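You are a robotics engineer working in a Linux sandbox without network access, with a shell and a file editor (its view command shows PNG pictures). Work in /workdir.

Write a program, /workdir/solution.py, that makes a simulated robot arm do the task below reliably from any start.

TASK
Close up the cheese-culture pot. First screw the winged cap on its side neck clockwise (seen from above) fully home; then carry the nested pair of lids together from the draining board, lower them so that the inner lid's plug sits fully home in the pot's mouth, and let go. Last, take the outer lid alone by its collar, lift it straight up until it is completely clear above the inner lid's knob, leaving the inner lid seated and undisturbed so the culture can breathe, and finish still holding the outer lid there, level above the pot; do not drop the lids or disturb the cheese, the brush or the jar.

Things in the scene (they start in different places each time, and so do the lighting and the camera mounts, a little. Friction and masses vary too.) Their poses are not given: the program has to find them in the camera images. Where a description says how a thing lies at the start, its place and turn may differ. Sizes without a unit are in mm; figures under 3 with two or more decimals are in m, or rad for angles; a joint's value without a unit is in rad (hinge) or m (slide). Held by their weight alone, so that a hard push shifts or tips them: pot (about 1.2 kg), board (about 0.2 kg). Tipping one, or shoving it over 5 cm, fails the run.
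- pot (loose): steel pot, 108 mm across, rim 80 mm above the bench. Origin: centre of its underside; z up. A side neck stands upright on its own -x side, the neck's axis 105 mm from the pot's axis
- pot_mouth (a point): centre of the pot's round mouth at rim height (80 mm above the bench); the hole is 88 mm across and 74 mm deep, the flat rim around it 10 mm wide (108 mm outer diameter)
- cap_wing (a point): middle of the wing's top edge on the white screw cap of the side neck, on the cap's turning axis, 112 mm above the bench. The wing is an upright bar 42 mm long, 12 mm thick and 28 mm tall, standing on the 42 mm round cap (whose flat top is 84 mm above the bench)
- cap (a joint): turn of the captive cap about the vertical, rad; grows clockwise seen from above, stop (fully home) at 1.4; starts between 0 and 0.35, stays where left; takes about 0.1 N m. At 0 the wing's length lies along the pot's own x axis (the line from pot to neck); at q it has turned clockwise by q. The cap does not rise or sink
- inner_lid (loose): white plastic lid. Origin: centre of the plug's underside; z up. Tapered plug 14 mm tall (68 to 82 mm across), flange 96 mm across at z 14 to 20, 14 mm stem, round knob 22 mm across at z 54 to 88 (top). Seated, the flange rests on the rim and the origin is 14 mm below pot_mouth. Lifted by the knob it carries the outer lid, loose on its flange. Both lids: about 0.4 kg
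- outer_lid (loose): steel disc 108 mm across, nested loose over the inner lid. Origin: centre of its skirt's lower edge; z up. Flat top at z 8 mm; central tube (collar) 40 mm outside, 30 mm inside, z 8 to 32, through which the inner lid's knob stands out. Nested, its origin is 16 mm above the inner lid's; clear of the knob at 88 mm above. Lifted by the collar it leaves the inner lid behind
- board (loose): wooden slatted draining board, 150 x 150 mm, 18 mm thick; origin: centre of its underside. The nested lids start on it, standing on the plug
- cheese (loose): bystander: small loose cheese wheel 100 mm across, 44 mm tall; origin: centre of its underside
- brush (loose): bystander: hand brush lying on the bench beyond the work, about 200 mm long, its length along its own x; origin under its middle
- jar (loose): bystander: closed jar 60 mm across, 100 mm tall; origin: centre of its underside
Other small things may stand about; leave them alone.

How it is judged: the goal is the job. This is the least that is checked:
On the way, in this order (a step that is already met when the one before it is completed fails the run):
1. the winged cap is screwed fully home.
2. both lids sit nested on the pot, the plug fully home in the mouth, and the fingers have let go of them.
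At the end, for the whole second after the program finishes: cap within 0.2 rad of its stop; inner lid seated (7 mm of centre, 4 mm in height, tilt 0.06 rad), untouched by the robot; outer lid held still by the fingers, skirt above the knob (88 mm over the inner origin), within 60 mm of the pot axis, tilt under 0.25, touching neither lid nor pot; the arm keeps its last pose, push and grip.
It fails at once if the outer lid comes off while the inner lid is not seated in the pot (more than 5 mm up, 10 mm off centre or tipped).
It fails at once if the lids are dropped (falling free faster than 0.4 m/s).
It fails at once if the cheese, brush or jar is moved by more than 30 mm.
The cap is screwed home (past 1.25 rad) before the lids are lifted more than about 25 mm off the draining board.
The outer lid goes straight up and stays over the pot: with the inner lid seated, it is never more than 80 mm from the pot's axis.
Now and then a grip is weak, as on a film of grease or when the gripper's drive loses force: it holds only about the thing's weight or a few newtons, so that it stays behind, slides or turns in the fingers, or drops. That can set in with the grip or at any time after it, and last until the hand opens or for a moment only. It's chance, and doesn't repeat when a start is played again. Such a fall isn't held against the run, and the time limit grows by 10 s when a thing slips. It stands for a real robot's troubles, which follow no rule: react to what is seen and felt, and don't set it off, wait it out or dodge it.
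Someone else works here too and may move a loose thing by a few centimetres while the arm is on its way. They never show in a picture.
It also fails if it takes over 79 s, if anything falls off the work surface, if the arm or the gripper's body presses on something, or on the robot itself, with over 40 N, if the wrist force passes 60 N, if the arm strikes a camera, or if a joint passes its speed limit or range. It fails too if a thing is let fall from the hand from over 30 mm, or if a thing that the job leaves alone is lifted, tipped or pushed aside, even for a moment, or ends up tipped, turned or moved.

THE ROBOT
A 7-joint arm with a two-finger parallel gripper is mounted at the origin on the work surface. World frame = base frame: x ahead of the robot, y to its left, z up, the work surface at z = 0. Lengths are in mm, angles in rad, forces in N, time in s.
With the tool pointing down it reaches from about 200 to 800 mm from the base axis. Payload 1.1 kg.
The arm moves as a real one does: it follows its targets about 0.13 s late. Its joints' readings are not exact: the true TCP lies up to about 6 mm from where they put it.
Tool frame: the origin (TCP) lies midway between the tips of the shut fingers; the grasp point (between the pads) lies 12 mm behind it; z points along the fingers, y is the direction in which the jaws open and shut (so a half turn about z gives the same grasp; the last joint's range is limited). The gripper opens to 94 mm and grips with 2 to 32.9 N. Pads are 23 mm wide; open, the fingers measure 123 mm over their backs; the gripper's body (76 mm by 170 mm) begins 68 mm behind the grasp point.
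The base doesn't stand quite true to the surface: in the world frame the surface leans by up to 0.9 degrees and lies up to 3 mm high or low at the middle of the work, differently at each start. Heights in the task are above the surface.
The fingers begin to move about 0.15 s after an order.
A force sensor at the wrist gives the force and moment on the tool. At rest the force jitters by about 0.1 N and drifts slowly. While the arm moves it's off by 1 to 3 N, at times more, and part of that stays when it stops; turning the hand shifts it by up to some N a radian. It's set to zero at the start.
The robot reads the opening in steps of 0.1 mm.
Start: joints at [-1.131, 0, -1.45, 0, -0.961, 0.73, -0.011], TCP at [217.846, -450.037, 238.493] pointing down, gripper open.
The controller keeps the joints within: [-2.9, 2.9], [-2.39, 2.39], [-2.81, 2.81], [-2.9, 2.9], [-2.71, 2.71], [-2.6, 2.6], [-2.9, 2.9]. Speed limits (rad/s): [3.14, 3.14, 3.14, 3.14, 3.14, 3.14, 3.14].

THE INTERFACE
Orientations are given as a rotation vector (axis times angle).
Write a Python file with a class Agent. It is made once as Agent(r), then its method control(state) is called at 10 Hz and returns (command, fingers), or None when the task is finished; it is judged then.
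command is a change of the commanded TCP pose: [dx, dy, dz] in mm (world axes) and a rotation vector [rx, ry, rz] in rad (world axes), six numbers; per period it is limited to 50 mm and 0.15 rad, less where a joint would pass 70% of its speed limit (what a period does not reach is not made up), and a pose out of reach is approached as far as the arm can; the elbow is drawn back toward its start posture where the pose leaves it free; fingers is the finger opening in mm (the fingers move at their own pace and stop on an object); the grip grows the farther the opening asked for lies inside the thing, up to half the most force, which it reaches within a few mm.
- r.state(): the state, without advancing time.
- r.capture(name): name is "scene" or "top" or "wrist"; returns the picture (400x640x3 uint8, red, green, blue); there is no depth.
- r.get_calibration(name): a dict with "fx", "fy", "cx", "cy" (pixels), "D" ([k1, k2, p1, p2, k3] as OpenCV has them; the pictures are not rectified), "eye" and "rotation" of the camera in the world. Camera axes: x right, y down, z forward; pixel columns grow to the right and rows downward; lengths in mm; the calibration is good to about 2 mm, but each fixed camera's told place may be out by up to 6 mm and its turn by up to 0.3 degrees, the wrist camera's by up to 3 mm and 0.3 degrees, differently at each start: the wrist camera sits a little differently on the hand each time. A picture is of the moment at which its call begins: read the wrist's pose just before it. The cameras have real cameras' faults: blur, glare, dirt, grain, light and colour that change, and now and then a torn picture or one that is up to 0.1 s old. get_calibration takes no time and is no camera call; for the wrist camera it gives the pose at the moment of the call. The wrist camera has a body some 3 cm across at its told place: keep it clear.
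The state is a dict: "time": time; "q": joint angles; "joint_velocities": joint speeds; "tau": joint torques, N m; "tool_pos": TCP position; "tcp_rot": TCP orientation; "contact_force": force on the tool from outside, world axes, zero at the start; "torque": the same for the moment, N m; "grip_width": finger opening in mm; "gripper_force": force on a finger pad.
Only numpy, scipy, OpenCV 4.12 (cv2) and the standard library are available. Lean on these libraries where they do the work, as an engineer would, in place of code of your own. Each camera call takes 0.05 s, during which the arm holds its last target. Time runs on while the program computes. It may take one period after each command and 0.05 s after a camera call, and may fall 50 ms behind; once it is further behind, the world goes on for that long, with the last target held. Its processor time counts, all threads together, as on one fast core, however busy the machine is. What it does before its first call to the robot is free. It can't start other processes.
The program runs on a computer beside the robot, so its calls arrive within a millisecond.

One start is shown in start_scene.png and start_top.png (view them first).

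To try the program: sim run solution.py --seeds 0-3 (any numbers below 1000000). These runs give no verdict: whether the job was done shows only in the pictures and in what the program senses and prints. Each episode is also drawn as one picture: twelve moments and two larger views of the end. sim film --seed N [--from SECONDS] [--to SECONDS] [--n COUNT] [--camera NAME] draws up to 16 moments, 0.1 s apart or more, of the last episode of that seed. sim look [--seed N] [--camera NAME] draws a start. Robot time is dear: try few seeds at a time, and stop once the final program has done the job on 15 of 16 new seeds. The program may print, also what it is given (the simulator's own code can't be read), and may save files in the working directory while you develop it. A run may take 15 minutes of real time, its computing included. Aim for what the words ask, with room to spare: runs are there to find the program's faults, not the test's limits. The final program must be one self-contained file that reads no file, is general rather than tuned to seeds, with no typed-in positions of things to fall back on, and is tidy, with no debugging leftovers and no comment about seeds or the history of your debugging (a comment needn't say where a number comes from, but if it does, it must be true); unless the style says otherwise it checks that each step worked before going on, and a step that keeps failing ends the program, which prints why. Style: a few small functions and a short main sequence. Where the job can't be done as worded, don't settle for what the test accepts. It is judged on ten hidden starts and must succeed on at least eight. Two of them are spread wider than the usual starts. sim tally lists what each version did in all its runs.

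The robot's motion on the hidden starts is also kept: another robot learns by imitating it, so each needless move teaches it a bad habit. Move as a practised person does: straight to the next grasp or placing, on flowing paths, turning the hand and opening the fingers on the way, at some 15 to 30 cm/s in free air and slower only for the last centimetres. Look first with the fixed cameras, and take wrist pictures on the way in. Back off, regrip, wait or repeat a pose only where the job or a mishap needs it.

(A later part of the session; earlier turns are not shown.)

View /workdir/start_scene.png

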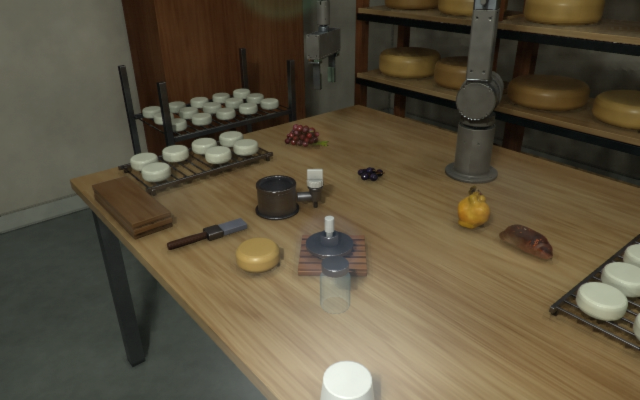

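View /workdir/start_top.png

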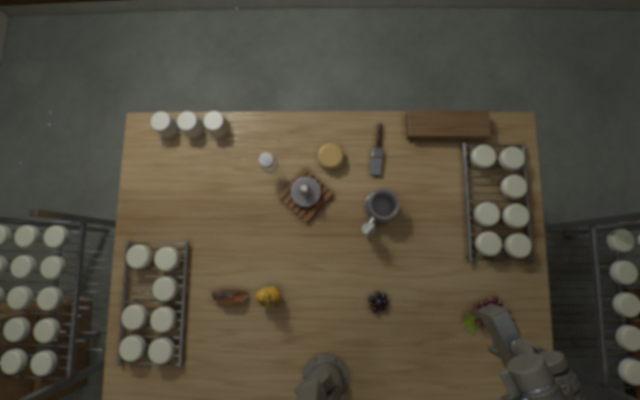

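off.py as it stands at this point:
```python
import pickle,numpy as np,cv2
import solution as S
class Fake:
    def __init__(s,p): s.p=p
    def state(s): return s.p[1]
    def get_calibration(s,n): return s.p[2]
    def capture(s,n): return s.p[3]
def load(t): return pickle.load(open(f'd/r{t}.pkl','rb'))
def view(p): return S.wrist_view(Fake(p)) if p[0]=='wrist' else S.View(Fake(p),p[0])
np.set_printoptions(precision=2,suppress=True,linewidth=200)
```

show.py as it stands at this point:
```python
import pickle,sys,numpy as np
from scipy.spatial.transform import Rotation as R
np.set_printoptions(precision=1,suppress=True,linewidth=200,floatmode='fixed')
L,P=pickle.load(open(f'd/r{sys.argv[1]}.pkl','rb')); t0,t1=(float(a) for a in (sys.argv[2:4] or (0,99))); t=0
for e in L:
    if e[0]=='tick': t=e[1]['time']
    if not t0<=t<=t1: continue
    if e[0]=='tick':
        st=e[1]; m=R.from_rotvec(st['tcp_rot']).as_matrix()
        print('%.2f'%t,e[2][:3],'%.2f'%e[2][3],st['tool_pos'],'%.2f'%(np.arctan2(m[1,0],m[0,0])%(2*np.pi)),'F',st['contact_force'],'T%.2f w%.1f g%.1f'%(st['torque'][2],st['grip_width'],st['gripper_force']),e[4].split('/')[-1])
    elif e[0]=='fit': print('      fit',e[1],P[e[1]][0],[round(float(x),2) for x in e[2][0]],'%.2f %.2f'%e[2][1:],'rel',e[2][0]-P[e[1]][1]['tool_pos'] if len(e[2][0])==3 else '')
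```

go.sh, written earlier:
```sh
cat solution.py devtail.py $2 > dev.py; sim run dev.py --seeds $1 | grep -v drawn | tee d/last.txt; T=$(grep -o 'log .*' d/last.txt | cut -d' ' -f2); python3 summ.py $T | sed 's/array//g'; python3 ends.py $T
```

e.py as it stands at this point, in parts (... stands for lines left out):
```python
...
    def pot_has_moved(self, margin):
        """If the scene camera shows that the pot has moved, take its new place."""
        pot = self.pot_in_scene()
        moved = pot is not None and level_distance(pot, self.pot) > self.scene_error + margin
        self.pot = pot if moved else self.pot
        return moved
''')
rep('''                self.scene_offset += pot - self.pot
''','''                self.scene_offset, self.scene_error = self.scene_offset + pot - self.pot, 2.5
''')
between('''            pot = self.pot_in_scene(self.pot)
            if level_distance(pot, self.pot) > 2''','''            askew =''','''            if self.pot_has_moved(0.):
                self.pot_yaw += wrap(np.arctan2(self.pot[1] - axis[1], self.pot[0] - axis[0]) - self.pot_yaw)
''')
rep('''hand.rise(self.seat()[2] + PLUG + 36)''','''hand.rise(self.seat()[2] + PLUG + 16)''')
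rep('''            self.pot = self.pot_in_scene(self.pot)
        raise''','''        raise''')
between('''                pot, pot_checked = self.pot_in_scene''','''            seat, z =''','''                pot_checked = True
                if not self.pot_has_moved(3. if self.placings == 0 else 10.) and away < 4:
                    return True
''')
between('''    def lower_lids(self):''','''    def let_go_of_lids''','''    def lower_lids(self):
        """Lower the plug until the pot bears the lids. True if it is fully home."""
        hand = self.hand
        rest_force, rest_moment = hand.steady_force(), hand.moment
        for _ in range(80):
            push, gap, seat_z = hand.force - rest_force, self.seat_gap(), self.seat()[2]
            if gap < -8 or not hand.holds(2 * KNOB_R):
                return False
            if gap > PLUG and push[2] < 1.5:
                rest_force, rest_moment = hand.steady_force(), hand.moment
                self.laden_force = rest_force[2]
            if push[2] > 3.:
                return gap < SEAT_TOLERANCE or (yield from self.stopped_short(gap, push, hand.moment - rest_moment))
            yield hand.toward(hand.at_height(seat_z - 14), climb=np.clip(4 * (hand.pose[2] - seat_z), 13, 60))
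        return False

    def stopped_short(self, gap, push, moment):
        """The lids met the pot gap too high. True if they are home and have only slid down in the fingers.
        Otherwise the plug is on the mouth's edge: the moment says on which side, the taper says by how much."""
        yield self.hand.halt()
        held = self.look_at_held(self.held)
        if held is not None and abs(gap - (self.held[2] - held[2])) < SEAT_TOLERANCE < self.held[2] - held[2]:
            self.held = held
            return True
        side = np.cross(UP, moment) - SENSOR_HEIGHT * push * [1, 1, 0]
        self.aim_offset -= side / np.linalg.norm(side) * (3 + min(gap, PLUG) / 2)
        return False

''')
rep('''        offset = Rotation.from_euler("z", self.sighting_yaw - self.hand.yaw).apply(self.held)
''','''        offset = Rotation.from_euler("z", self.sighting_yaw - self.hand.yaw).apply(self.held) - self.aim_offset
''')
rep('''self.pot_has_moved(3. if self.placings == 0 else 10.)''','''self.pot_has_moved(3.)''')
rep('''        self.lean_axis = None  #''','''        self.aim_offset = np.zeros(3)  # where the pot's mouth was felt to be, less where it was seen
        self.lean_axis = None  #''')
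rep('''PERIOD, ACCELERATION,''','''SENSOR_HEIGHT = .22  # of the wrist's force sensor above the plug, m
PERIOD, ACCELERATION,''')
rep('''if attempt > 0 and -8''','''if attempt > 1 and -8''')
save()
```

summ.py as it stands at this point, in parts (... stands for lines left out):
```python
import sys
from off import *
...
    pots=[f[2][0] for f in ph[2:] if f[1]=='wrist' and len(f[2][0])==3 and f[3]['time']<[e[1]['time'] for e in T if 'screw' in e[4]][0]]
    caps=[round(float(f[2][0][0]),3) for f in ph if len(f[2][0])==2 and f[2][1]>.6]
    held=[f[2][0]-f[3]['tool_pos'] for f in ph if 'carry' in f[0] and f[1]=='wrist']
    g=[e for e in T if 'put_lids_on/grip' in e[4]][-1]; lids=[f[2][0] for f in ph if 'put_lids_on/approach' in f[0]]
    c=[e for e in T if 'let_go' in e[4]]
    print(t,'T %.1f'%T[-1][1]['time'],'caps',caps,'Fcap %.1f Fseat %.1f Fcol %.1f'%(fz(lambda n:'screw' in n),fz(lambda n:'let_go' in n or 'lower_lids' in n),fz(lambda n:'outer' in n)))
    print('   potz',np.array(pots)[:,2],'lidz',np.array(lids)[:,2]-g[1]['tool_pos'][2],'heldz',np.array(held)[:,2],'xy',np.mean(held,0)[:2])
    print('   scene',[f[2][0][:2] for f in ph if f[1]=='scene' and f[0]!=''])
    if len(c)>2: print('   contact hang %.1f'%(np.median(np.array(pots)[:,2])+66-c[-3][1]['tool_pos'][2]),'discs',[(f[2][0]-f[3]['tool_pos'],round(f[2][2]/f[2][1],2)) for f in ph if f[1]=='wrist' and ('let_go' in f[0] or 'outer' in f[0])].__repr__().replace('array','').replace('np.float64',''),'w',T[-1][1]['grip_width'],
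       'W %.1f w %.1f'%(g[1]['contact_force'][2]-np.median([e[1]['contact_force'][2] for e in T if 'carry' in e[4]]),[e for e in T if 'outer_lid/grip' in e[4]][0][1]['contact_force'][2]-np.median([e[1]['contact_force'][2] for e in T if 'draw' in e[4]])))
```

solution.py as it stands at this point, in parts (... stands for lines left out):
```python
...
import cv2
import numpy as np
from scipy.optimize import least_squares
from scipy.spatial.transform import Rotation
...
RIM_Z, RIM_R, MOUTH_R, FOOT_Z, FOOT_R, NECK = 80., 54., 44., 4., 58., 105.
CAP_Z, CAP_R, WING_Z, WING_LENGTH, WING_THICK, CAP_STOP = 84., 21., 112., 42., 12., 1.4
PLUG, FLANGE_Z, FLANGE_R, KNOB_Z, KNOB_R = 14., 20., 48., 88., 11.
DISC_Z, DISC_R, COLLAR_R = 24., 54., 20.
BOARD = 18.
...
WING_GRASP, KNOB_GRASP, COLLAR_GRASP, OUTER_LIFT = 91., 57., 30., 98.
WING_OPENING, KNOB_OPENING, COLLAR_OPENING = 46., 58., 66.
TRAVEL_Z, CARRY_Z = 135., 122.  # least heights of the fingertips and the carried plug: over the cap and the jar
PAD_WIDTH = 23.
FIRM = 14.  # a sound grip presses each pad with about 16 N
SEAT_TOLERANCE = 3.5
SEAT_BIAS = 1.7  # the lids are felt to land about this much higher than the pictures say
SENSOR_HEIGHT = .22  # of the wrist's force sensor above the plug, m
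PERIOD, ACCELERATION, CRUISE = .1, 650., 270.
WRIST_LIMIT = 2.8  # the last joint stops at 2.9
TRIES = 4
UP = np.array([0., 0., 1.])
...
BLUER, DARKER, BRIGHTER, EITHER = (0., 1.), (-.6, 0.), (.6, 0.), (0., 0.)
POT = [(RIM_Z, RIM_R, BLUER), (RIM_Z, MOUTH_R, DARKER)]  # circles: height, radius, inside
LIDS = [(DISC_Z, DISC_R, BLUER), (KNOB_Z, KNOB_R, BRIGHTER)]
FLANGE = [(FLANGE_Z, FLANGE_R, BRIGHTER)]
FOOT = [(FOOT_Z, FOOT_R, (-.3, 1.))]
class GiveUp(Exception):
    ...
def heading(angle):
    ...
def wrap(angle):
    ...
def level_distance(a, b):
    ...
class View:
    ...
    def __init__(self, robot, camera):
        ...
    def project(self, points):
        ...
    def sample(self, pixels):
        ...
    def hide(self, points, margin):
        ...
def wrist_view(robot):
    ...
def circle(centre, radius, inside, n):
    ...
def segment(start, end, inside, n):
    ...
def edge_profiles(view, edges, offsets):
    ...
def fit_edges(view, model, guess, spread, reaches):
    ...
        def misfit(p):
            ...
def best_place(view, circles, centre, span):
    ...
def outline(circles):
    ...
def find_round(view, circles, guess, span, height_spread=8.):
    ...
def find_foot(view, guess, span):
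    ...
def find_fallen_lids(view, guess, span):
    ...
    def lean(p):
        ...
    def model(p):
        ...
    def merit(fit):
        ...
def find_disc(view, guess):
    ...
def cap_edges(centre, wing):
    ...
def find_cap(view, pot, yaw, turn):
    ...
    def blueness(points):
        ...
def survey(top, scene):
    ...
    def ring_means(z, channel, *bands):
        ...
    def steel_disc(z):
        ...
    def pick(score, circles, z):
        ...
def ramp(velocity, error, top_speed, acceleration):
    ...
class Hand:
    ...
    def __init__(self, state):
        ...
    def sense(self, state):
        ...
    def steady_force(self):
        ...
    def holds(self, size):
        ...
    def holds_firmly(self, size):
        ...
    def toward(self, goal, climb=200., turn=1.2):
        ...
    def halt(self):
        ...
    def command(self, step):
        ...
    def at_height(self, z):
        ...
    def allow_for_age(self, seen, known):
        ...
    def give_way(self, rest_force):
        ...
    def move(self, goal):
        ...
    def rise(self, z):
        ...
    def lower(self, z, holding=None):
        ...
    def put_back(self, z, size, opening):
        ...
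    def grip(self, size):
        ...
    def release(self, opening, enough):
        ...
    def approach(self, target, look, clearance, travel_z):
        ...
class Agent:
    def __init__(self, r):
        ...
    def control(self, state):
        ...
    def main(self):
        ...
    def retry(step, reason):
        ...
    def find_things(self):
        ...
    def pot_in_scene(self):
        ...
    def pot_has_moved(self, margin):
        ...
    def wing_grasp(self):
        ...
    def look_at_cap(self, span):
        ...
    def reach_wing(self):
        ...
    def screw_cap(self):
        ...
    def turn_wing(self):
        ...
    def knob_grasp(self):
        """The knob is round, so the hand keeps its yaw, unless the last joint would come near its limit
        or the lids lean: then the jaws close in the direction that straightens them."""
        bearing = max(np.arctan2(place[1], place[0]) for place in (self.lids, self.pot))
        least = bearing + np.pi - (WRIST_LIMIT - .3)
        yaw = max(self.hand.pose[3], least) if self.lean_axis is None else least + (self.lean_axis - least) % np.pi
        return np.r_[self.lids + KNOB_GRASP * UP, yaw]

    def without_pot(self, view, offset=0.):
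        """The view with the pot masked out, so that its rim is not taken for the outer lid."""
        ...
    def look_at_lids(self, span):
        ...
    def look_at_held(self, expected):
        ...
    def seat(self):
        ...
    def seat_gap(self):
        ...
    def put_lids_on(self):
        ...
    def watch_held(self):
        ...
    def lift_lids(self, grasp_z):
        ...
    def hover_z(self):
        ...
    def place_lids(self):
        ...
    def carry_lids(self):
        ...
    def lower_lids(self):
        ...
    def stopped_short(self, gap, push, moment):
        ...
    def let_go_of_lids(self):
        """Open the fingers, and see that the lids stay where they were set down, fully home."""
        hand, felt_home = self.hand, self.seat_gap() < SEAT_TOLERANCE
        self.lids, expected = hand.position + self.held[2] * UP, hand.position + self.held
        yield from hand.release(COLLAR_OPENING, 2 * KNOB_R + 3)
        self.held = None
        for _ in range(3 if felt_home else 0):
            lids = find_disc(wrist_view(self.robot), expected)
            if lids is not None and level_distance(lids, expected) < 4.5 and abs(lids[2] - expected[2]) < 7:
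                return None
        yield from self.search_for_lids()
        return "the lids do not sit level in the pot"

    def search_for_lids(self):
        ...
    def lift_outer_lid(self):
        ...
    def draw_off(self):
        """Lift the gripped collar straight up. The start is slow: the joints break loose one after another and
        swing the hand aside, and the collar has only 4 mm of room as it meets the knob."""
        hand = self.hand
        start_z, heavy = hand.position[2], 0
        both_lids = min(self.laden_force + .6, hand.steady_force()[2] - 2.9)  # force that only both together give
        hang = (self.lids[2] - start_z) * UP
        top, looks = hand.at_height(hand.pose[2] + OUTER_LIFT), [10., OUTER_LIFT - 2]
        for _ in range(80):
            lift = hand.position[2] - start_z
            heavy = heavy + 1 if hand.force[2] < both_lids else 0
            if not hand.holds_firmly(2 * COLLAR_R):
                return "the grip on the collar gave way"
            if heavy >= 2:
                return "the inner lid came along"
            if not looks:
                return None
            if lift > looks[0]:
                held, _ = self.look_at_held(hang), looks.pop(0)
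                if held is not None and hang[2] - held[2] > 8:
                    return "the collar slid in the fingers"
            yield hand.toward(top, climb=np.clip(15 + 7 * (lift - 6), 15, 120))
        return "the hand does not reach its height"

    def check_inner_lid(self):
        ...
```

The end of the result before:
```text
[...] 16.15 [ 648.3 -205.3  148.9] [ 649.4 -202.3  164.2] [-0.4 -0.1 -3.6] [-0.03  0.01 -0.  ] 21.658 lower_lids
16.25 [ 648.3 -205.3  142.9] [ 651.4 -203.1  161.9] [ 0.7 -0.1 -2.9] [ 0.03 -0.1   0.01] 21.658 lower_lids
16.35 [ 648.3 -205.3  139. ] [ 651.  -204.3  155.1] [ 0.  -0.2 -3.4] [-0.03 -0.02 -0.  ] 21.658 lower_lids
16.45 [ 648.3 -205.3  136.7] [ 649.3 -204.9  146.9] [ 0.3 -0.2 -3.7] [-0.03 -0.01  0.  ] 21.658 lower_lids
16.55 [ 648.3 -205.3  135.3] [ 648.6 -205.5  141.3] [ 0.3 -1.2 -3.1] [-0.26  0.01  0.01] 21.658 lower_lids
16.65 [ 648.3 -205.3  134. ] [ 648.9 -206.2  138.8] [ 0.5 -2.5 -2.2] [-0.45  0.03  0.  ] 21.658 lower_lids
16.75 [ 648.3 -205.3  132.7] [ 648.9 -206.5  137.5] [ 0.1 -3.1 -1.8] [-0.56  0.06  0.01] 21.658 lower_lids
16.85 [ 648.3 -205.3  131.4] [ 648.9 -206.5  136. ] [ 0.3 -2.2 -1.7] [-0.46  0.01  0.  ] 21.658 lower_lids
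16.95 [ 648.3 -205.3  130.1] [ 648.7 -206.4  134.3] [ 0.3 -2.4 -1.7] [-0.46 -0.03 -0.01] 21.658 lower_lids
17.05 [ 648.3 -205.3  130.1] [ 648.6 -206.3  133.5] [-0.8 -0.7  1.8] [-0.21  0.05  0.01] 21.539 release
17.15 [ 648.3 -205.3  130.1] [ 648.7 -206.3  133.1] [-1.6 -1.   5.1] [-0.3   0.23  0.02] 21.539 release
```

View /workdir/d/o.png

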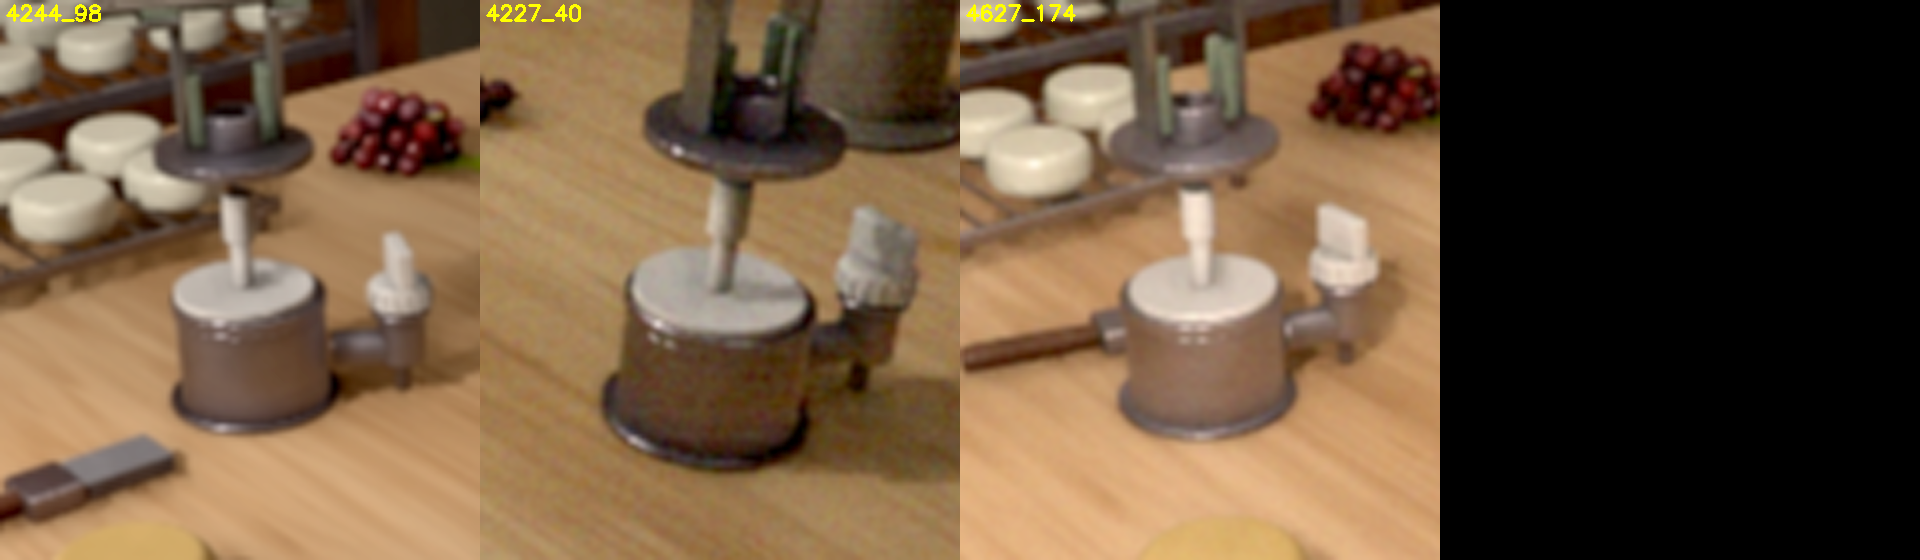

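```bash
cd /workdir && cat > e.py <<'E'
exec(open('ed.py').read())
rep('''self.stopped_short(gap, push, hand.moment - rest_moment))''','''self.stopped_short(rest_force, rest_moment))''')
rep('''def stopped_short(self, gap, push, moment):
        """The lids met the pot gap too high.''','''def stopped_short(self, rest_force, rest_moment):
        """The lids met the pot too high.''')
rep('''        yield self.hand.halt()
        held = self.look_at_held(self.held)
''','''        hand, gap = self.hand, self.seat_gap()
        yield hand.halt()
        held = self.look_at_held(self.held)
''')
rep('''np.cross(UP, moment) - SENSOR_HEIGHT * push * [1, 1, 0]''','''np.cross(UP, hand.moment - rest_moment) - SENSOR_HEIGHT * (hand.force - rest_force) * [1, 1, 0]''')
rep('''        yaw = max(self.hand.pose[3], least) if self.lean_axis is None else least + (self.lean_axis - least) % np.pi
''','''        yaw = max(self.hand.pose[3], least)
        if self.lean_axis is not None:
            yaw += wrap(2 * (self.lean_axis - yaw)) / 2
            yaw += np.pi if yaw < least - .2 else 0
''')
save()
E
python3 e.py; sed -i 's/^def ss.*/def ss(s,a,b):/; s/o=yield from _ss(s,gap,push,m); print(.short.,gap,push,m,/gap=s.seat_gap(); o=yield from _ss(s,a,b); print("short",gap,/' inj.py
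cat >> summ.py <<'E'
E
python3 - <<'E'
s=open('/workdir/summ.py').read()
s=s.replace("""    print('   scene',[f[2][0][:2] for f in ph if f[1]=='scene' and f[0]!=''])""","""    print('   scene',[f[2][0][:2] for f in ph if f[1]=='scene' and f[0]!=''][::2])""")
open('/workdir/summ.py','w').write(s)
open('/workdir/gap.py','w').write('''
_lg=_A.let_go_of_lids
def lg(s):
    print('gap %.1f aim'%s.seat_gap(),np.round(s.seat()[:2]-s.hand.position[:2],1)); return (yield from _lg(s))
_A.let_go_of_lids=lg
''')
E
cat gap.py >> inj.py; bash go.sh 6 inj.py
```

```text
seed 6: ran (18.85 s)
  peaks (forces smoothed over 0.04 s; joint_speed as a share of its limit): {'wrist_N': 6.72, 'joint_speed': 0.42}
  printed:
    short 14.253803110700204 [ 8.1890752  -5.73925495  0.        ] False
    put_lids_on: the plug did not go home
    gap 0.2 aim [-0.5  1.1]
    Done.
    log 4627_174
1 run
4627_174 T 17.5 caps [-0.162, -0.171, -0.172] Fcap 3.2 Fseat 5.8 Fcol 2.4
   potz [4.9 4.7 4.2] lidz [-56.2 -57.0 -57.7] heldz [-62.0 -62.0 -61.6 -61.3] xy [-0.4  2.0]
   scene [([ 655.0, -203.7]), ([ 655.3, -204.1]), ([ 655.5, -204.4]), ([ 655.4, -204.6]), ([ 655.4, -204.6]), ([ 655.4, -204.6]), ([ 661.6, -194.2])]
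```

```bash
cd /workdir && python3 - <<'E'
import re,collections
s=open('solution.py').read()
c=collections.Counter(re.findall(r'[A-Za-z_]\w*',s))
names=set(re.findall(r'def (\w+)',s))|set(re.findall(r'\b[A-Z][A-Z_]+\b',s))|set(re.findall(r'self\.(\w+)',s))
print([n for n in names if c[n]<2], max(map(len,s.split('\n'))), len(s.split('\n')))
E
grep -n -i 'seed\|debug\|todo' solution.py; python3 -m pyflakes solution.py 2>&1 | head; sed -n '/def place_lids/,/def let_go_of_lids/p' solution.py; sim run solution.py --seeds 11-14
```

```text
['INTER_NEAREST', 'BORDER_REPLICATE', 'control', 'INTER_LINEAR'] 118 856
    def place_lids(self):
        hand = self.hand
        for attempt in range(TRIES):
            if (yield from self.carry_lids()) and (yield from self.lower_lids()):
                return (yield from self.let_go_of_lids())
            if hand.holds(2 * KNOB_R):
                print("put_lids_on: the plug did not go home")
                if attempt > 1 and -8 < self.seat_gap() < PLUG - 3:  # in the mouth, but askew in the fingers
                    return (yield from self.let_go_of_lids())
                yield from hand.rise(self.seat()[2] + PLUG + 16)
            if not hand.holds(2 * KNOB_R):
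                self.lids = np.r_[hand.position[:2], self.pot[2] + BOARD / 2]
                yield from self.search_for_lids()
                return "the lids slipped out of the fingers"
        raise GiveUp("the plug does not go into the pot's mouth")

    def carry_lids(self):
        """Bring the lids to just above the pot, watching them and the pot on the way. False if they drop."""
        hand, pot_checked = self.hand, False
        for tick in range(150):
            away = level_distance(self.seat(), hand.position)
            if not hand.holds(2 * KNOB_R):
                return False
            if away > 110 and tick % 6 == 3:
                self.watch_held()
            if away < 70 and not pot_checked or away < 4:
                pot_checked = True
                if not self.pot_has_moved(3.) and away < 4:
                    return True
            seat, z = self.seat(), self.hover_z()
            yield hand.toward(np.r_[seat[:2], z, seat[3]], climb=200. if z > hand.pose[2] else 120.)
        raise GiveUp("the pot cannot be reached")

    def lower_lids(self):
        """Lower the plug until the pot bears the lids. True if it is fully home."""
        hand = self.hand
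        rest_force, rest_moment = hand.steady_force(), hand.moment
        for _ in range(80):
            push, gap, seat_z = hand.force - rest_force, self.seat_gap(), self.seat()[2]
            if gap < -8 or not hand.holds(2 * KNOB_R):
                return False
            if gap > PLUG and push[2] < 1.5:
                rest_force, rest_moment = hand.steady_force(), hand.moment
                self.laden_force = rest_force[2]
            if push[2] > 3.:
                return gap < SEAT_TOLERANCE or (yield from self.stopped_short(rest_force, rest_moment))
            yield hand.toward(hand.at_height(seat_z - 14), climb=np.clip(4 * (hand.pose[2] - seat_z), 13, 60))
        return False

    def stopped_short(self, rest_force, rest_moment):
        """The lids met the pot too high. True if they are home and have only slid down in the fingers.
        Otherwise the plug is on the mouth's edge: the moment says on which side, the taper says by how much."""
        hand, gap = self.hand, self.seat_gap()
        yield hand.halt()
        held = self.look_at_held(self.held)
        if held is not None and abs(gap - (self.held[2] - held[2])) < SEAT_TOLERANCE < self.held[2] - held[2]:
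            self.held = held
            return True
        side = np.cross(UP, hand.moment - rest_moment) - SENSOR_HEIGHT * (hand.force - rest_force) * [1, 1, 0]
        self.aim_offset -= side / np.linalg.norm(side) * (3 + min(gap, PLUG) / 2)
        return False

    def let_go_of_lids(self):
seed 11: ran (19.2 s)
  peaks (forces smoothed over 0.04 s; joint_speed as a share of its limit): {'wrist_N': 8.28, 'joint_speed': 0.42}
  printed:
    Done.
seed 12: ran (20.25 s)
  peaks (forces smoothed over 0.04 s; joint_speed as a share of its limit): {'wrist_N': 9.04, 'joint_speed': 0.42}
  printed:
    Done.
seed 13: ran (23.2 s)
  peaks (forces smoothed over 0.04 s; joint_speed as a share of its limit): {'wrist_N': 6.34, 'joint_speed': 0.42}; upsets: ['pot was moved 32 mm at 2.8 s']
  printed:
    lift_outer_lid: the collar slid in the fingers
    Done.
seed 14: ran (17.5 s)
  peaks (forces smoothed over 0.04 s; joint_speed as a share of its limit): {'wrist_N': 5.56, 'joint_speed': 0.42}
  printed:
    Done.
seed 11 drawn, picture: /workdir/pics/film_56_11.png
seed 12 drawn, picture: /workdir/pics/film_56_12.png
seed 13 drawn, picture: /workdir/pics/film_56_13.png
seed 14 drawn, picture: /workdir/pics/film_56_14.png
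4 run
```

View /workdir/pics/film_56_13.png

```bash
cd /workdir && python3 -c "
import cv2,numpy as np
print(cv2.imread('pics/film_56_11.png').shape)"; bash go.sh 13 gap.py
```

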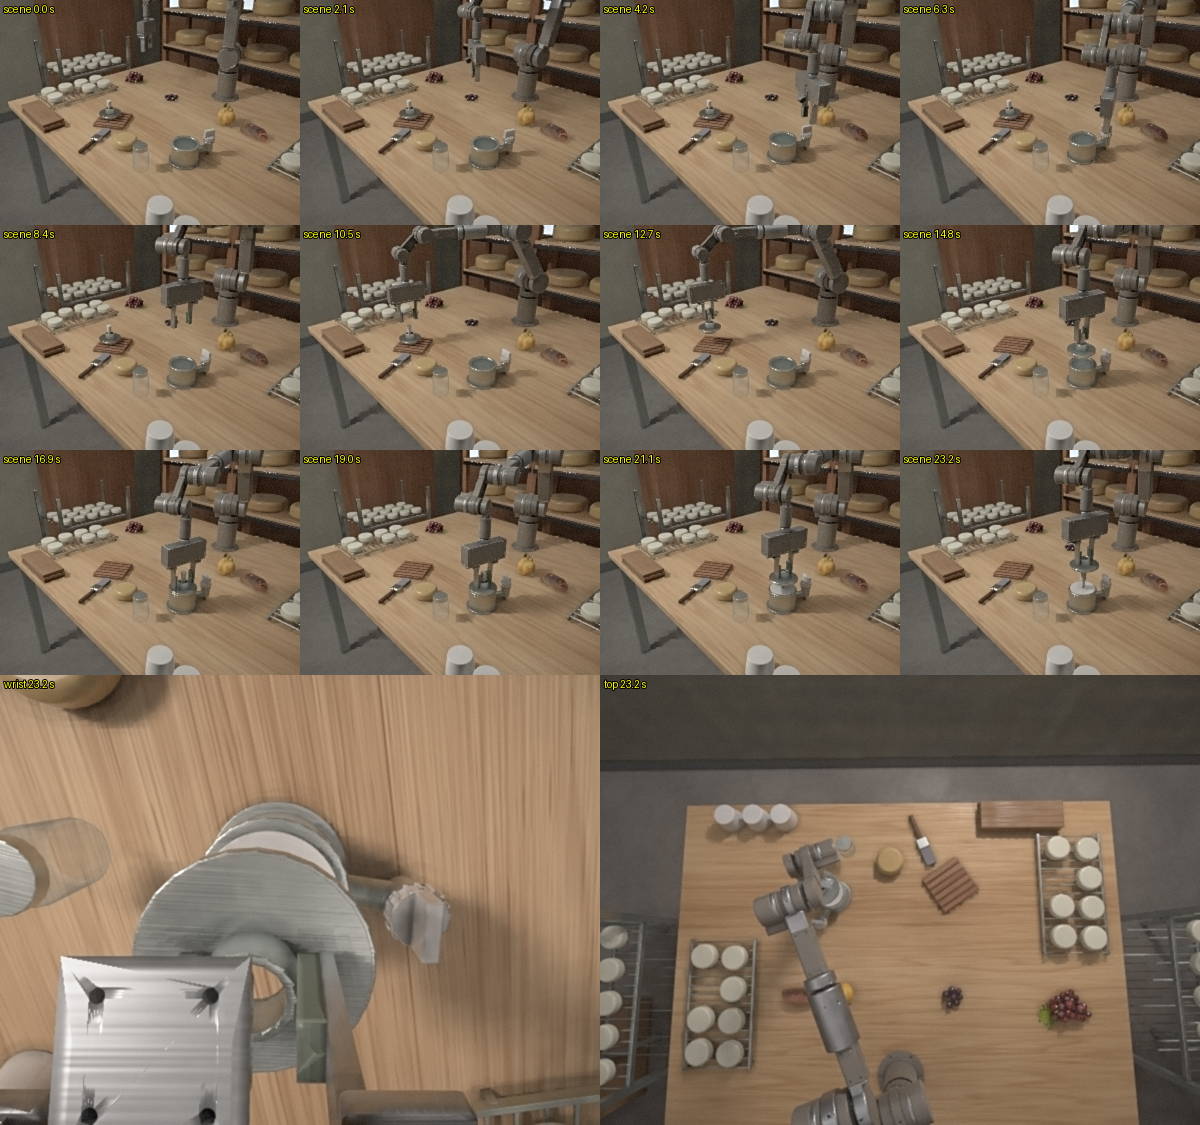

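```text
(1125, 1200, 3)
seed 13: ran (20.75 s)
  peaks (forces smoothed over 0.04 s; joint_speed as a share of its limit): {'wrist_N': 5.7, 'joint_speed': 0.42}; upsets: ['pot was moved 32 mm at 2.8 s']
  printed:
    gap 1.4 aim [0.4 0.6]
    Done.
    log 4576_80
1 run
4576_80 T 19.4 caps [-0.313, -0.327, -0.306, -0.323] Fcap 3.3 Fseat 5.2 Fcol 2.5
   potz [ 3.1  2.9 -0.3  2.5] lidz [-56.1 -56.7 -57.7 -57.9] heldz [-61.0 -61.1 -61.2 -61.2 -60.9 -60.7] xy [-1.2  2.5]
   scene [([621.1, 240.4]), ([621.3, 239.8]), ([621.6, 238.4]), ([621.7, 238.5]), ([627.9, 244.3])]
```

```bash
cd /workdir && cat > t_disc.py <<'E'
from off import *
import glob
ims=[]
for f in sorted(glob.glob('d/r*.pkl')):
    t=f[3:-4]; L,P=load(t); cur=''; z0=None
    for e in L:
        if e[0]=='tick':
            cur=e[4]; st=e[1]
            if 'draw' in cur and z0 is None: z0=st['tool_pos'][2]
        elif e[0]=='fit' and 'draw' in cur and P[e[1]][0]=='wrist':
            tp=np.array(P[e[1]][1]['tool_pos']); print(t,e[1],'lift %.0f'%(tp[2]-z0),e[2][0]-tp,'%.2f %.2f'%e[2][1:],'Fz %.1f'%st['contact_force'][2])
            if t=='4576_80':
                im=P[e[1]][3].copy(); v=view(P[e[1]])
                for p in v.project(e[3][:,:3]): cv2.circle(im,tuple(p.astype(int)),1,(255,0,0),-1)
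                ims.append(im[:,60:460,::-1])
cv2.imwrite('d/w.png',np.hstack(ims))
E
python3 t_disc.py; python3 show.py 4576_80 15.5 20 | cut -c1-150
```

View /workdir/d/w.png

```text
4183_52 21 lift 14 [ -0.19   1.96 -45.62] 0.58 0.40 Fz -0.9
4205_39 20 lift 18 [  0.18   1.94 -32.08] 0.52 0.49 Fz -2.3
4205_39 21 lift 97 [  0.4    1.96 -31.61] 0.52 0.51 Fz -1.3
4227_40 22 lift 11 [ -0.04   2.34 -30.88] 0.51 0.51 Fz -1.5
4227_40 22 lift 11 [ -0.08   2.38 -30.7 ] 0.51 0.51 Fz -1.5
4227_40 23 lift 98 [  0.05   2.22 -30.67] 0.51 0.50 Fz -1.0
4227_40 23 lift 98 [  0.04   2.25 -30.48] 0.51 0.51 Fz -1.0
4244_98 22 lift 10 [ -0.63   0.59 -32.62] 0.53 0.42 Fz -1.7
4244_98 22 lift 10 [ -0.64   0.68 -32.79] 0.53 0.41 Fz -1.7
4244_98 23 lift 97 [  0.86   1.62 -31.05] 0.52 0.51 Fz -1.3
4244_98 23 lift 97 [  0.87   1.61 -31.03] 0.52 0.51 Fz -1.3
4278_9 19 lift 15 [ -0.04   2.16 -29.53] 0.51 0.48 Fz -1.6
4278_9 20 lift 98 [ -0.05   2.46 -30.4 ] 0.50 0.47 Fz -0.6
4302_208 18 lift 14 [ -1.01   0.47 -36.4 ] 0.58 0.40 Fz -1.8
4302_208 19 lift 97 [  0.36   1.64 -35.84] 0.52 0.51 Fz -1.6
4353_59 25 lift 11 [  0.09  -1.84 -24.27] 0.52 0.37 Fz -1.8
4353_59 25 lift 11 [ -1.16   2.17 -30.16] 0.51 0.50 Fz -1.8
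4353_59 26 lift 98 [ -1.05   2.12 -30.26] 0.51 0.50 Fz -1.3
4353_59 26 lift 98 [ -1.05   2.22 -30.24] 0.51 0.51 Fz -1.3
4576_80 20 lift 10 [ -0.17  -0.53 -23.75] 0.51 0.28 Fz -1.6
4576_80 20 lift 10 [ -2.91  -0.13 -43.64] 0.59 0.32 Fz -1.6
4576_80 21 lift 97 [ -0.87   2.37 -30.09] 0.52 0.44 Fz -1.6
4576_80 21 lift 97 [ -1.01   2.77 -31.  ] 0.52 0.52 Fz -1.6
4620_168 16 lift 14 [  1.31   0.56 -34.67] 0.52 0.39 Fz -1.7
4620_168 17 lift 98 [ -2.19  -0.17 -65.93] 0.61 0.30 Fz -1.0
4627_174 20 lift 13 [ -1.62   0.34 -33.5 ] 0.53 0.44 Fz -1.6
4627_174 20 lift 13 [ -1.6    0.33 -33.36] 0.53 0.38 Fz -1.6
4627_174 21 lift 97 [ -1.33   0.71 -33.06] 0.53 0.49 Fz -1.1
4627_174 21 lift 97 [ -1.26   1.04 -32.87] 0.53 0.38 Fz -1.1
15.55 [624.9 238.5 132.7] 1.41 [624.9 238.2 138.7] 1.41 F [ 0.0  0.4 -3.6] T0.01 w21.5 g16.4 lower_lids
15.65 [624.9 238.5 131.4] 1.41 [624.9 238.2 135.6] 1.41 F [ 0.3  0.1 -3.8] T0.01 w21.5 g16.4 lower_lids
15.75 [624.9 238.5 130.1] 1.41 [624.7 238.0 134.0] 1.41 F [ 0.1 -0.7 -2.6] T0.00 w21.5 g16.4 lower_lids
15.85 [624.9 238.5 128.8] 1.41 [624.5 237.9 132.9] 1.41 F [-0.6 -1.9 -1.1] T0.02 w21.5 g16.4 lower_lids
15.95 [624.9 238.5 128.8] 1.41 [624.6 237.9 131.7] 1.41 F [-1.5 -2.2 -0.2] T0.02 w21.5 g16.4 release
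16.05 [624.9 238.5 128.8] 1.41 [624.8 237.8 131.2] 1.41 F [-2.6 -2.3  3.9] T0.07 w21.5 g16.5 release
      fit 19 wrist [623.31, 240.56, 71.47] 0.62 0.60 rel [ -3.3   2.0 -59.7]
      fit 19 wrist [623.3, 240.57, 71.4] 0.62 0.60 rel [ -3.3   2.0 -59.7]
16.15 [624.9 238.5 122.3] 1.41 [626.6 238.6 131.1] 1.41 F [1.6 0.4 0.3] T0.03 w25.9 g0.0 lower
16.30 [624.9 238.5 115.8] 1.41 [626.7 238.7 129.6] 1.41 F [0.1 0.5 0.2] T0.03 w53.7 g0.0 lower
16.40 [624.9 238.5 111.3] 1.41 [626.1 238.4 124.7] 1.41 F [0.5 0.6 0.4] T0.03 w64.5 g0.0 lower
16.50 [624.9 238.5 106.8] 1.41 [625.4 238.2 117.9] 1.41 F [0.6 0.8 0.1] T0.02 w65.8 g0.0 lower
16.60 [624.9 238.5 102.3] 1.41 [625.0 238.0 112.5] 1.41 F [ 0.4  0.5 -0.0] T0.01 w65.9 g0.0 lower
16.70 [624.9 238.5 100.8] 1.41 [625.2 238.1 108.2] 1.41 F [0.9 0.4 0.3] T0.01 w66.0 g0.0 lower
16.80 [624.9 238.5 100.8] 1.41 [625.1 238.0 104.2] 1.41 F [ 0.9  0.8 -0.1] T0.00 w66.0 g0.0 grip
16.90 [624.9 238.5 100.8] 1.41 [624.9 238.0 101.8] 1.41 F [0.7 0.4 0.2] T0.01 w66.0 g0.0 grip
17.00 [624.9 238.5 100.8] 1.41 [625.1 238.0 101.6] 1.41 F [0.6 0.5 0.2] T0.02 w61.5 g0.0 grip
17.10 [624.9 238.5 100.8] 1.41 [625.1 238.1 101.5] 1.41 F [ 0.5  0.4 -0.0] T0.01 w43.9 g0.0 grip
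17.20 [624.9 238.5 100.8] 1.41 [625.1 238.0 101.5] 1.41 F [0.5 0.3 0.1] T0.01 w39.0 g16.5 grip
17.30 [624.9 238.5 102.3] 1.41 [625.1 238.0 101.5] 1.41 F [ 0.4  0.4 -0.1] T0.01 w39.0 g16.5 draw_off
17.40 [624.9 238.5 103.8] 1.41 [625.1 238.0 101.5] 1.41 F [ 0.4  0.4 -0.0] T0.01 w39.0 g16.5 draw_off
17.50 [624.9 238.5 105.3] 1.41 [625.1 238.0 101.5] 1.41 F [ 0.5  0.4 -0.0] T0.02 w39.0 g16.5 draw_off
17.60 [624.9 238.5 106.8] 1.41 [625.1 238.0 101.5] 1.41 F [0.5 0.3 0.0] T0.01 w39.0 g16.5 draw_off
17.70 [624.9 238.5 108.3] 1.41 [624.6 237.9 101.6] 1.41 F [ 1.0  0.7 -0.2] T0.00 w39.0 g16.5 draw_off
17.80 [624.9 238.5 109.8] 1.41 [623.2 237.3 102.1] 1.41 F [ 0.3 -0.0 -1.9] T0.02 w39.0 g16.4 draw_off
17.90 [624.9 238.5 111.3] 1.41 [623.4 237.4 103.7] 1.41 F [ 0.2  0.5 -1.5] T0.00 w39.0 g16.5 draw_off
18.00 [624.9 238.5 112.8] 1.41 [623.9 237.6 105.6] 1.41 F [ 0.1  0.5 -1.9] T0.01 w39.0 g16.5 draw_off
18.10 [624.9 238.5 115.0] 1.41 [624.2 237.7 108.5] 1.41 F [ 0.7  0.5 -1.6] T-0.00 w39.0 g16.4 draw_off
      fit 20 wrist [624.56, 237.37, 87.92] 0.51 0.28 rel [ -0.2  -0.5 -23.8]
      fit 20 wrist [621.82, 237.78, 68.03] 0.59 0.32 rel [ -2.9  -0.1 -43.6]
18.20 [624.9 238.5 119.4] 1.41 [624.7 237.9 111.7] 1.41 F [ 0.2  0.1 -1.7] T0.01 w39.0 g16.4 draw_off
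18.35 [624.9 238.5 126.5] 1.41 [625.0 238.0 115.6] 1.41 F [ 0.5  1.1 -2.0] T0.01 w39.0 g16.4 draw_off
18.45 [624.9 238.5 136.1] 1.41 [624.7 237.9 119.1] 1.41 F [ 0.5  0.8 -2.2] T0.01 w39.0 g16.4 draw_off
18.55 [624.9 238.5 148.1] 1.41 [624.7 237.9 125.8] 1.41 F [ 0.5  0.5 -2.3] T0.01 w39.0 g16.4 draw_off
18.65 [624.9 238.5 160.1] 1.41 [624.9 238.0 135.4] 1.41 F [ 0.8 -0.0 -1.9] T0.01 w39.0 g16.4 draw_off
18.75 [624.9 238.5 172.1] 1.41 [625.1 238.1 147.0] 1.41 F [ 0.4  0.6 -1.6] T0.01 w39.0 g16.4 draw_off
18.85 [624.9 238.5 184.1] 1.41 [625.3 238.1 159.3] 1.41 F [ 0.6  0.0 -1.6] T0.01 w39.0 g16.4 draw_off
18.95 [624.9 238.5 193.7] 1.41 [625.3 238.1 171.2] 1.41 F [ 0.7  0.2 -2.1] T0.01 w39.0 g16.4 draw_off
19.05 [624.9 238.5 198.4] 1.41 [625.3 238.1 182.9] 1.41 F [ 0.6  0.1 -1.3] T0.01 w39.0 g16.4 draw_off
19.15 [624.9 238.5 198.8] 1.41 [625.5 238.2 192.7] 1.41 F [ 0.4  1.0 -1.6] T0.01 w39.0 g16.4 draw_off
      fit 21 wrist [624.74, 240.59, 168.33] 0.52 0.44 rel [ -0.9   2.4 -30.1]
      fit 21 wrist [624.6, 240.99, 167.41] 0.52 0.52 rel [ -1.0   2.8 -31.0]
19.25 [624.9 238.5 198.8] 1.41 [625.6 238.2 198.4] 1.41 F [ 0.2  0.5 -1.1] T-0.00 w39.0 g16.4 draw_off
      fit 22 scene [627.89, 244.32, 70.82] 1.00 0.98 rel [   2.8    6.3 -128.8]
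19.40 [624.9 238.5 198.8] 1.41 [625.1 238.0 199.6] 1.41 F [ 0.3  0.7 -1.8] T0.01 w39.0 g16.4
```

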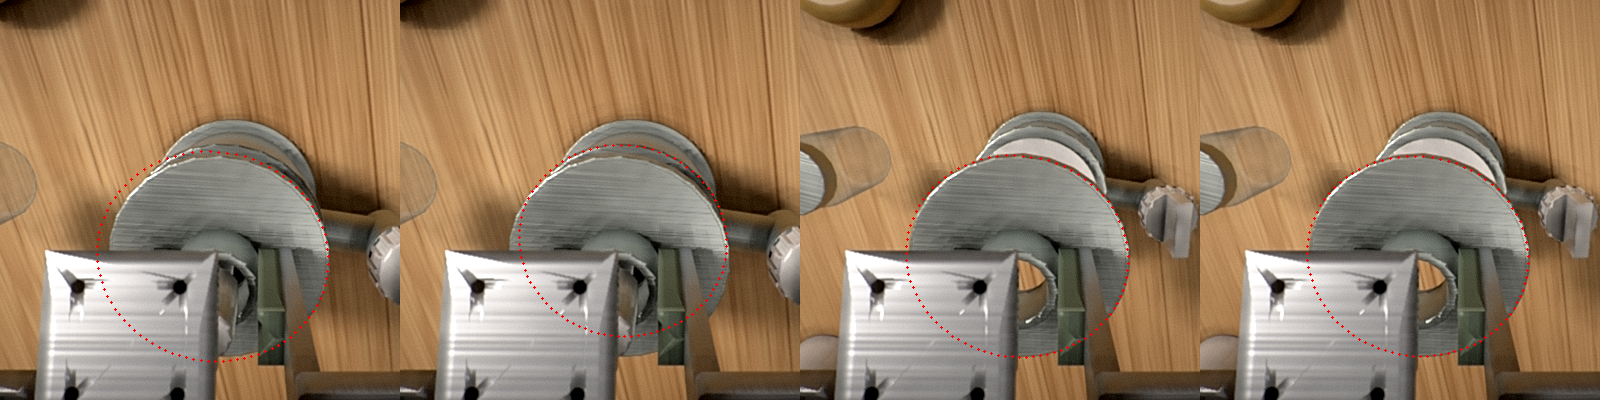

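```bash
cd /workdir && cat > e.py <<'E'
exec(open('ed.py').read())
rep('''        hang = (self.lids[2] - start_z) * UP
        top, looks = hand.at_height(hand.pose[2] + OUTER_LIFT), [10., OUTER_LIFT - 2]
''','''        hang = self.camera_offset + (self.lids[2] - start_z) * UP
        top, looked = hand.at_height(hand.pose[2] + OUTER_LIFT), False
''')
rep('''            if not looks:
                return None
            if lift > looks[0]:
                held, _ = self.look_at_held(hang), looks.pop(0)
''','''            if looked:
                return None
            if lift > OUTER_LIFT - 3:
                held, looked = self.look_at_held(hang), True
''')
rep('''        yield from hand.release(COLLAR_OPENING, 2 * KNOB_R + 3)
        self.held = None
''','''        yield from hand.release(COLLAR_OPENING, 2 * KNOB_R + 3)
        self.camera_offset, self.held = self.held * [1, 1, 0], None
''')
rep('''        self.aim_offset = np''','''        self.camera_offset = np.zeros(3)  # where the wrist camera sees the axis of a gripped lid, less the TCP
        self.aim_offset = np''')
save()
import cv2,numpy as np
E
python3 e.py
cat > mont.py <<'E'
import cv2,numpy as np,sys,glob,os
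ims=[]
for s in sys.argv[1:]:
    f=max(glob.glob(f'pics/film_*_{s}.png'),key=os.path.getmtime); im=cv2.imread(f)
    a=im[675:,:600]; b=cv2.resize(im[450:675,900:],(600,450),interpolation=cv2.INTER_CUBIC)
    o=np.vstack([a,b]); cv2.putText(o,s,(500,30),0,1,(0,255,255),2); ims.append(o)
cv2.imwrite('d/o.png',np.hstack(ims))
E
python3 mont.py 11 12 14
```

View /workdir/d/o.png

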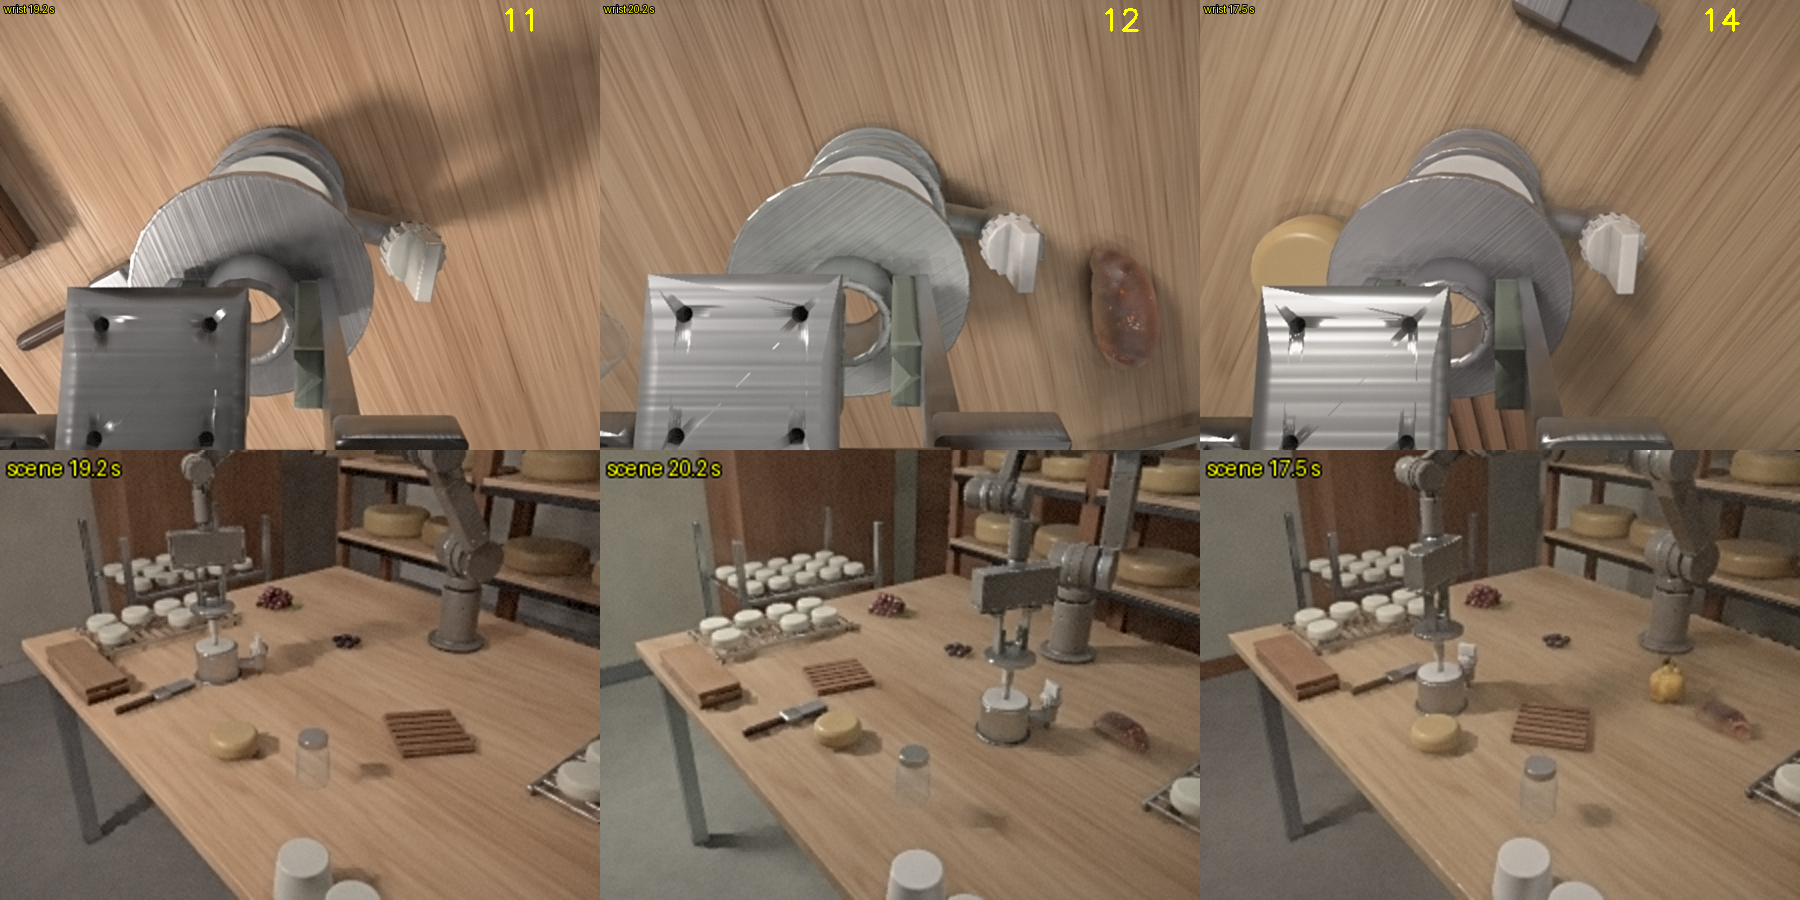

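```bash
cd /workdir && md5sum solution.py && sim run solution.py --seeds 15-18 | grep -v drawn; python3 mont.py 15 16 17 18
```

View /workdir/d/o.png

```text
39c7315b18f3c69479efd2f4cc2d89b8  solution.py
seed 15: ran (17.25 s)
  peaks (forces smoothed over 0.04 s; joint_speed as a share of its limit): {'wrist_N': 6.02, 'joint_speed': 0.42}
  printed:
    Done.
seed 16: ran (20.15 s)
  peaks (forces smoothed over 0.04 s; joint_speed as a share of its limit): {'wrist_N': 5.49, 'joint_speed': 0.42}; upsets: ['pot was moved 20 mm at 1.3 s']
  printed:
    Done.
seed 17: ran (17.95 s)
  peaks (forces smoothed over 0.04 s; joint_speed as a share of its limit): {'wrist_N': 8.15, 'joint_speed': 0.42}
  printed:
    Done.
seed 18: ran (21.4 s)
  peaks (forces smoothed over 0.04 s; joint_speed as a share of its limit): {'wrist_N': 36.38, 'joint_speed': 0.42}; upsets: ['pot was moved 35 mm at 2.8 s']
  printed:
    reach_wing: the wing was not seen, or was bumped into
    Done.
4 run
```

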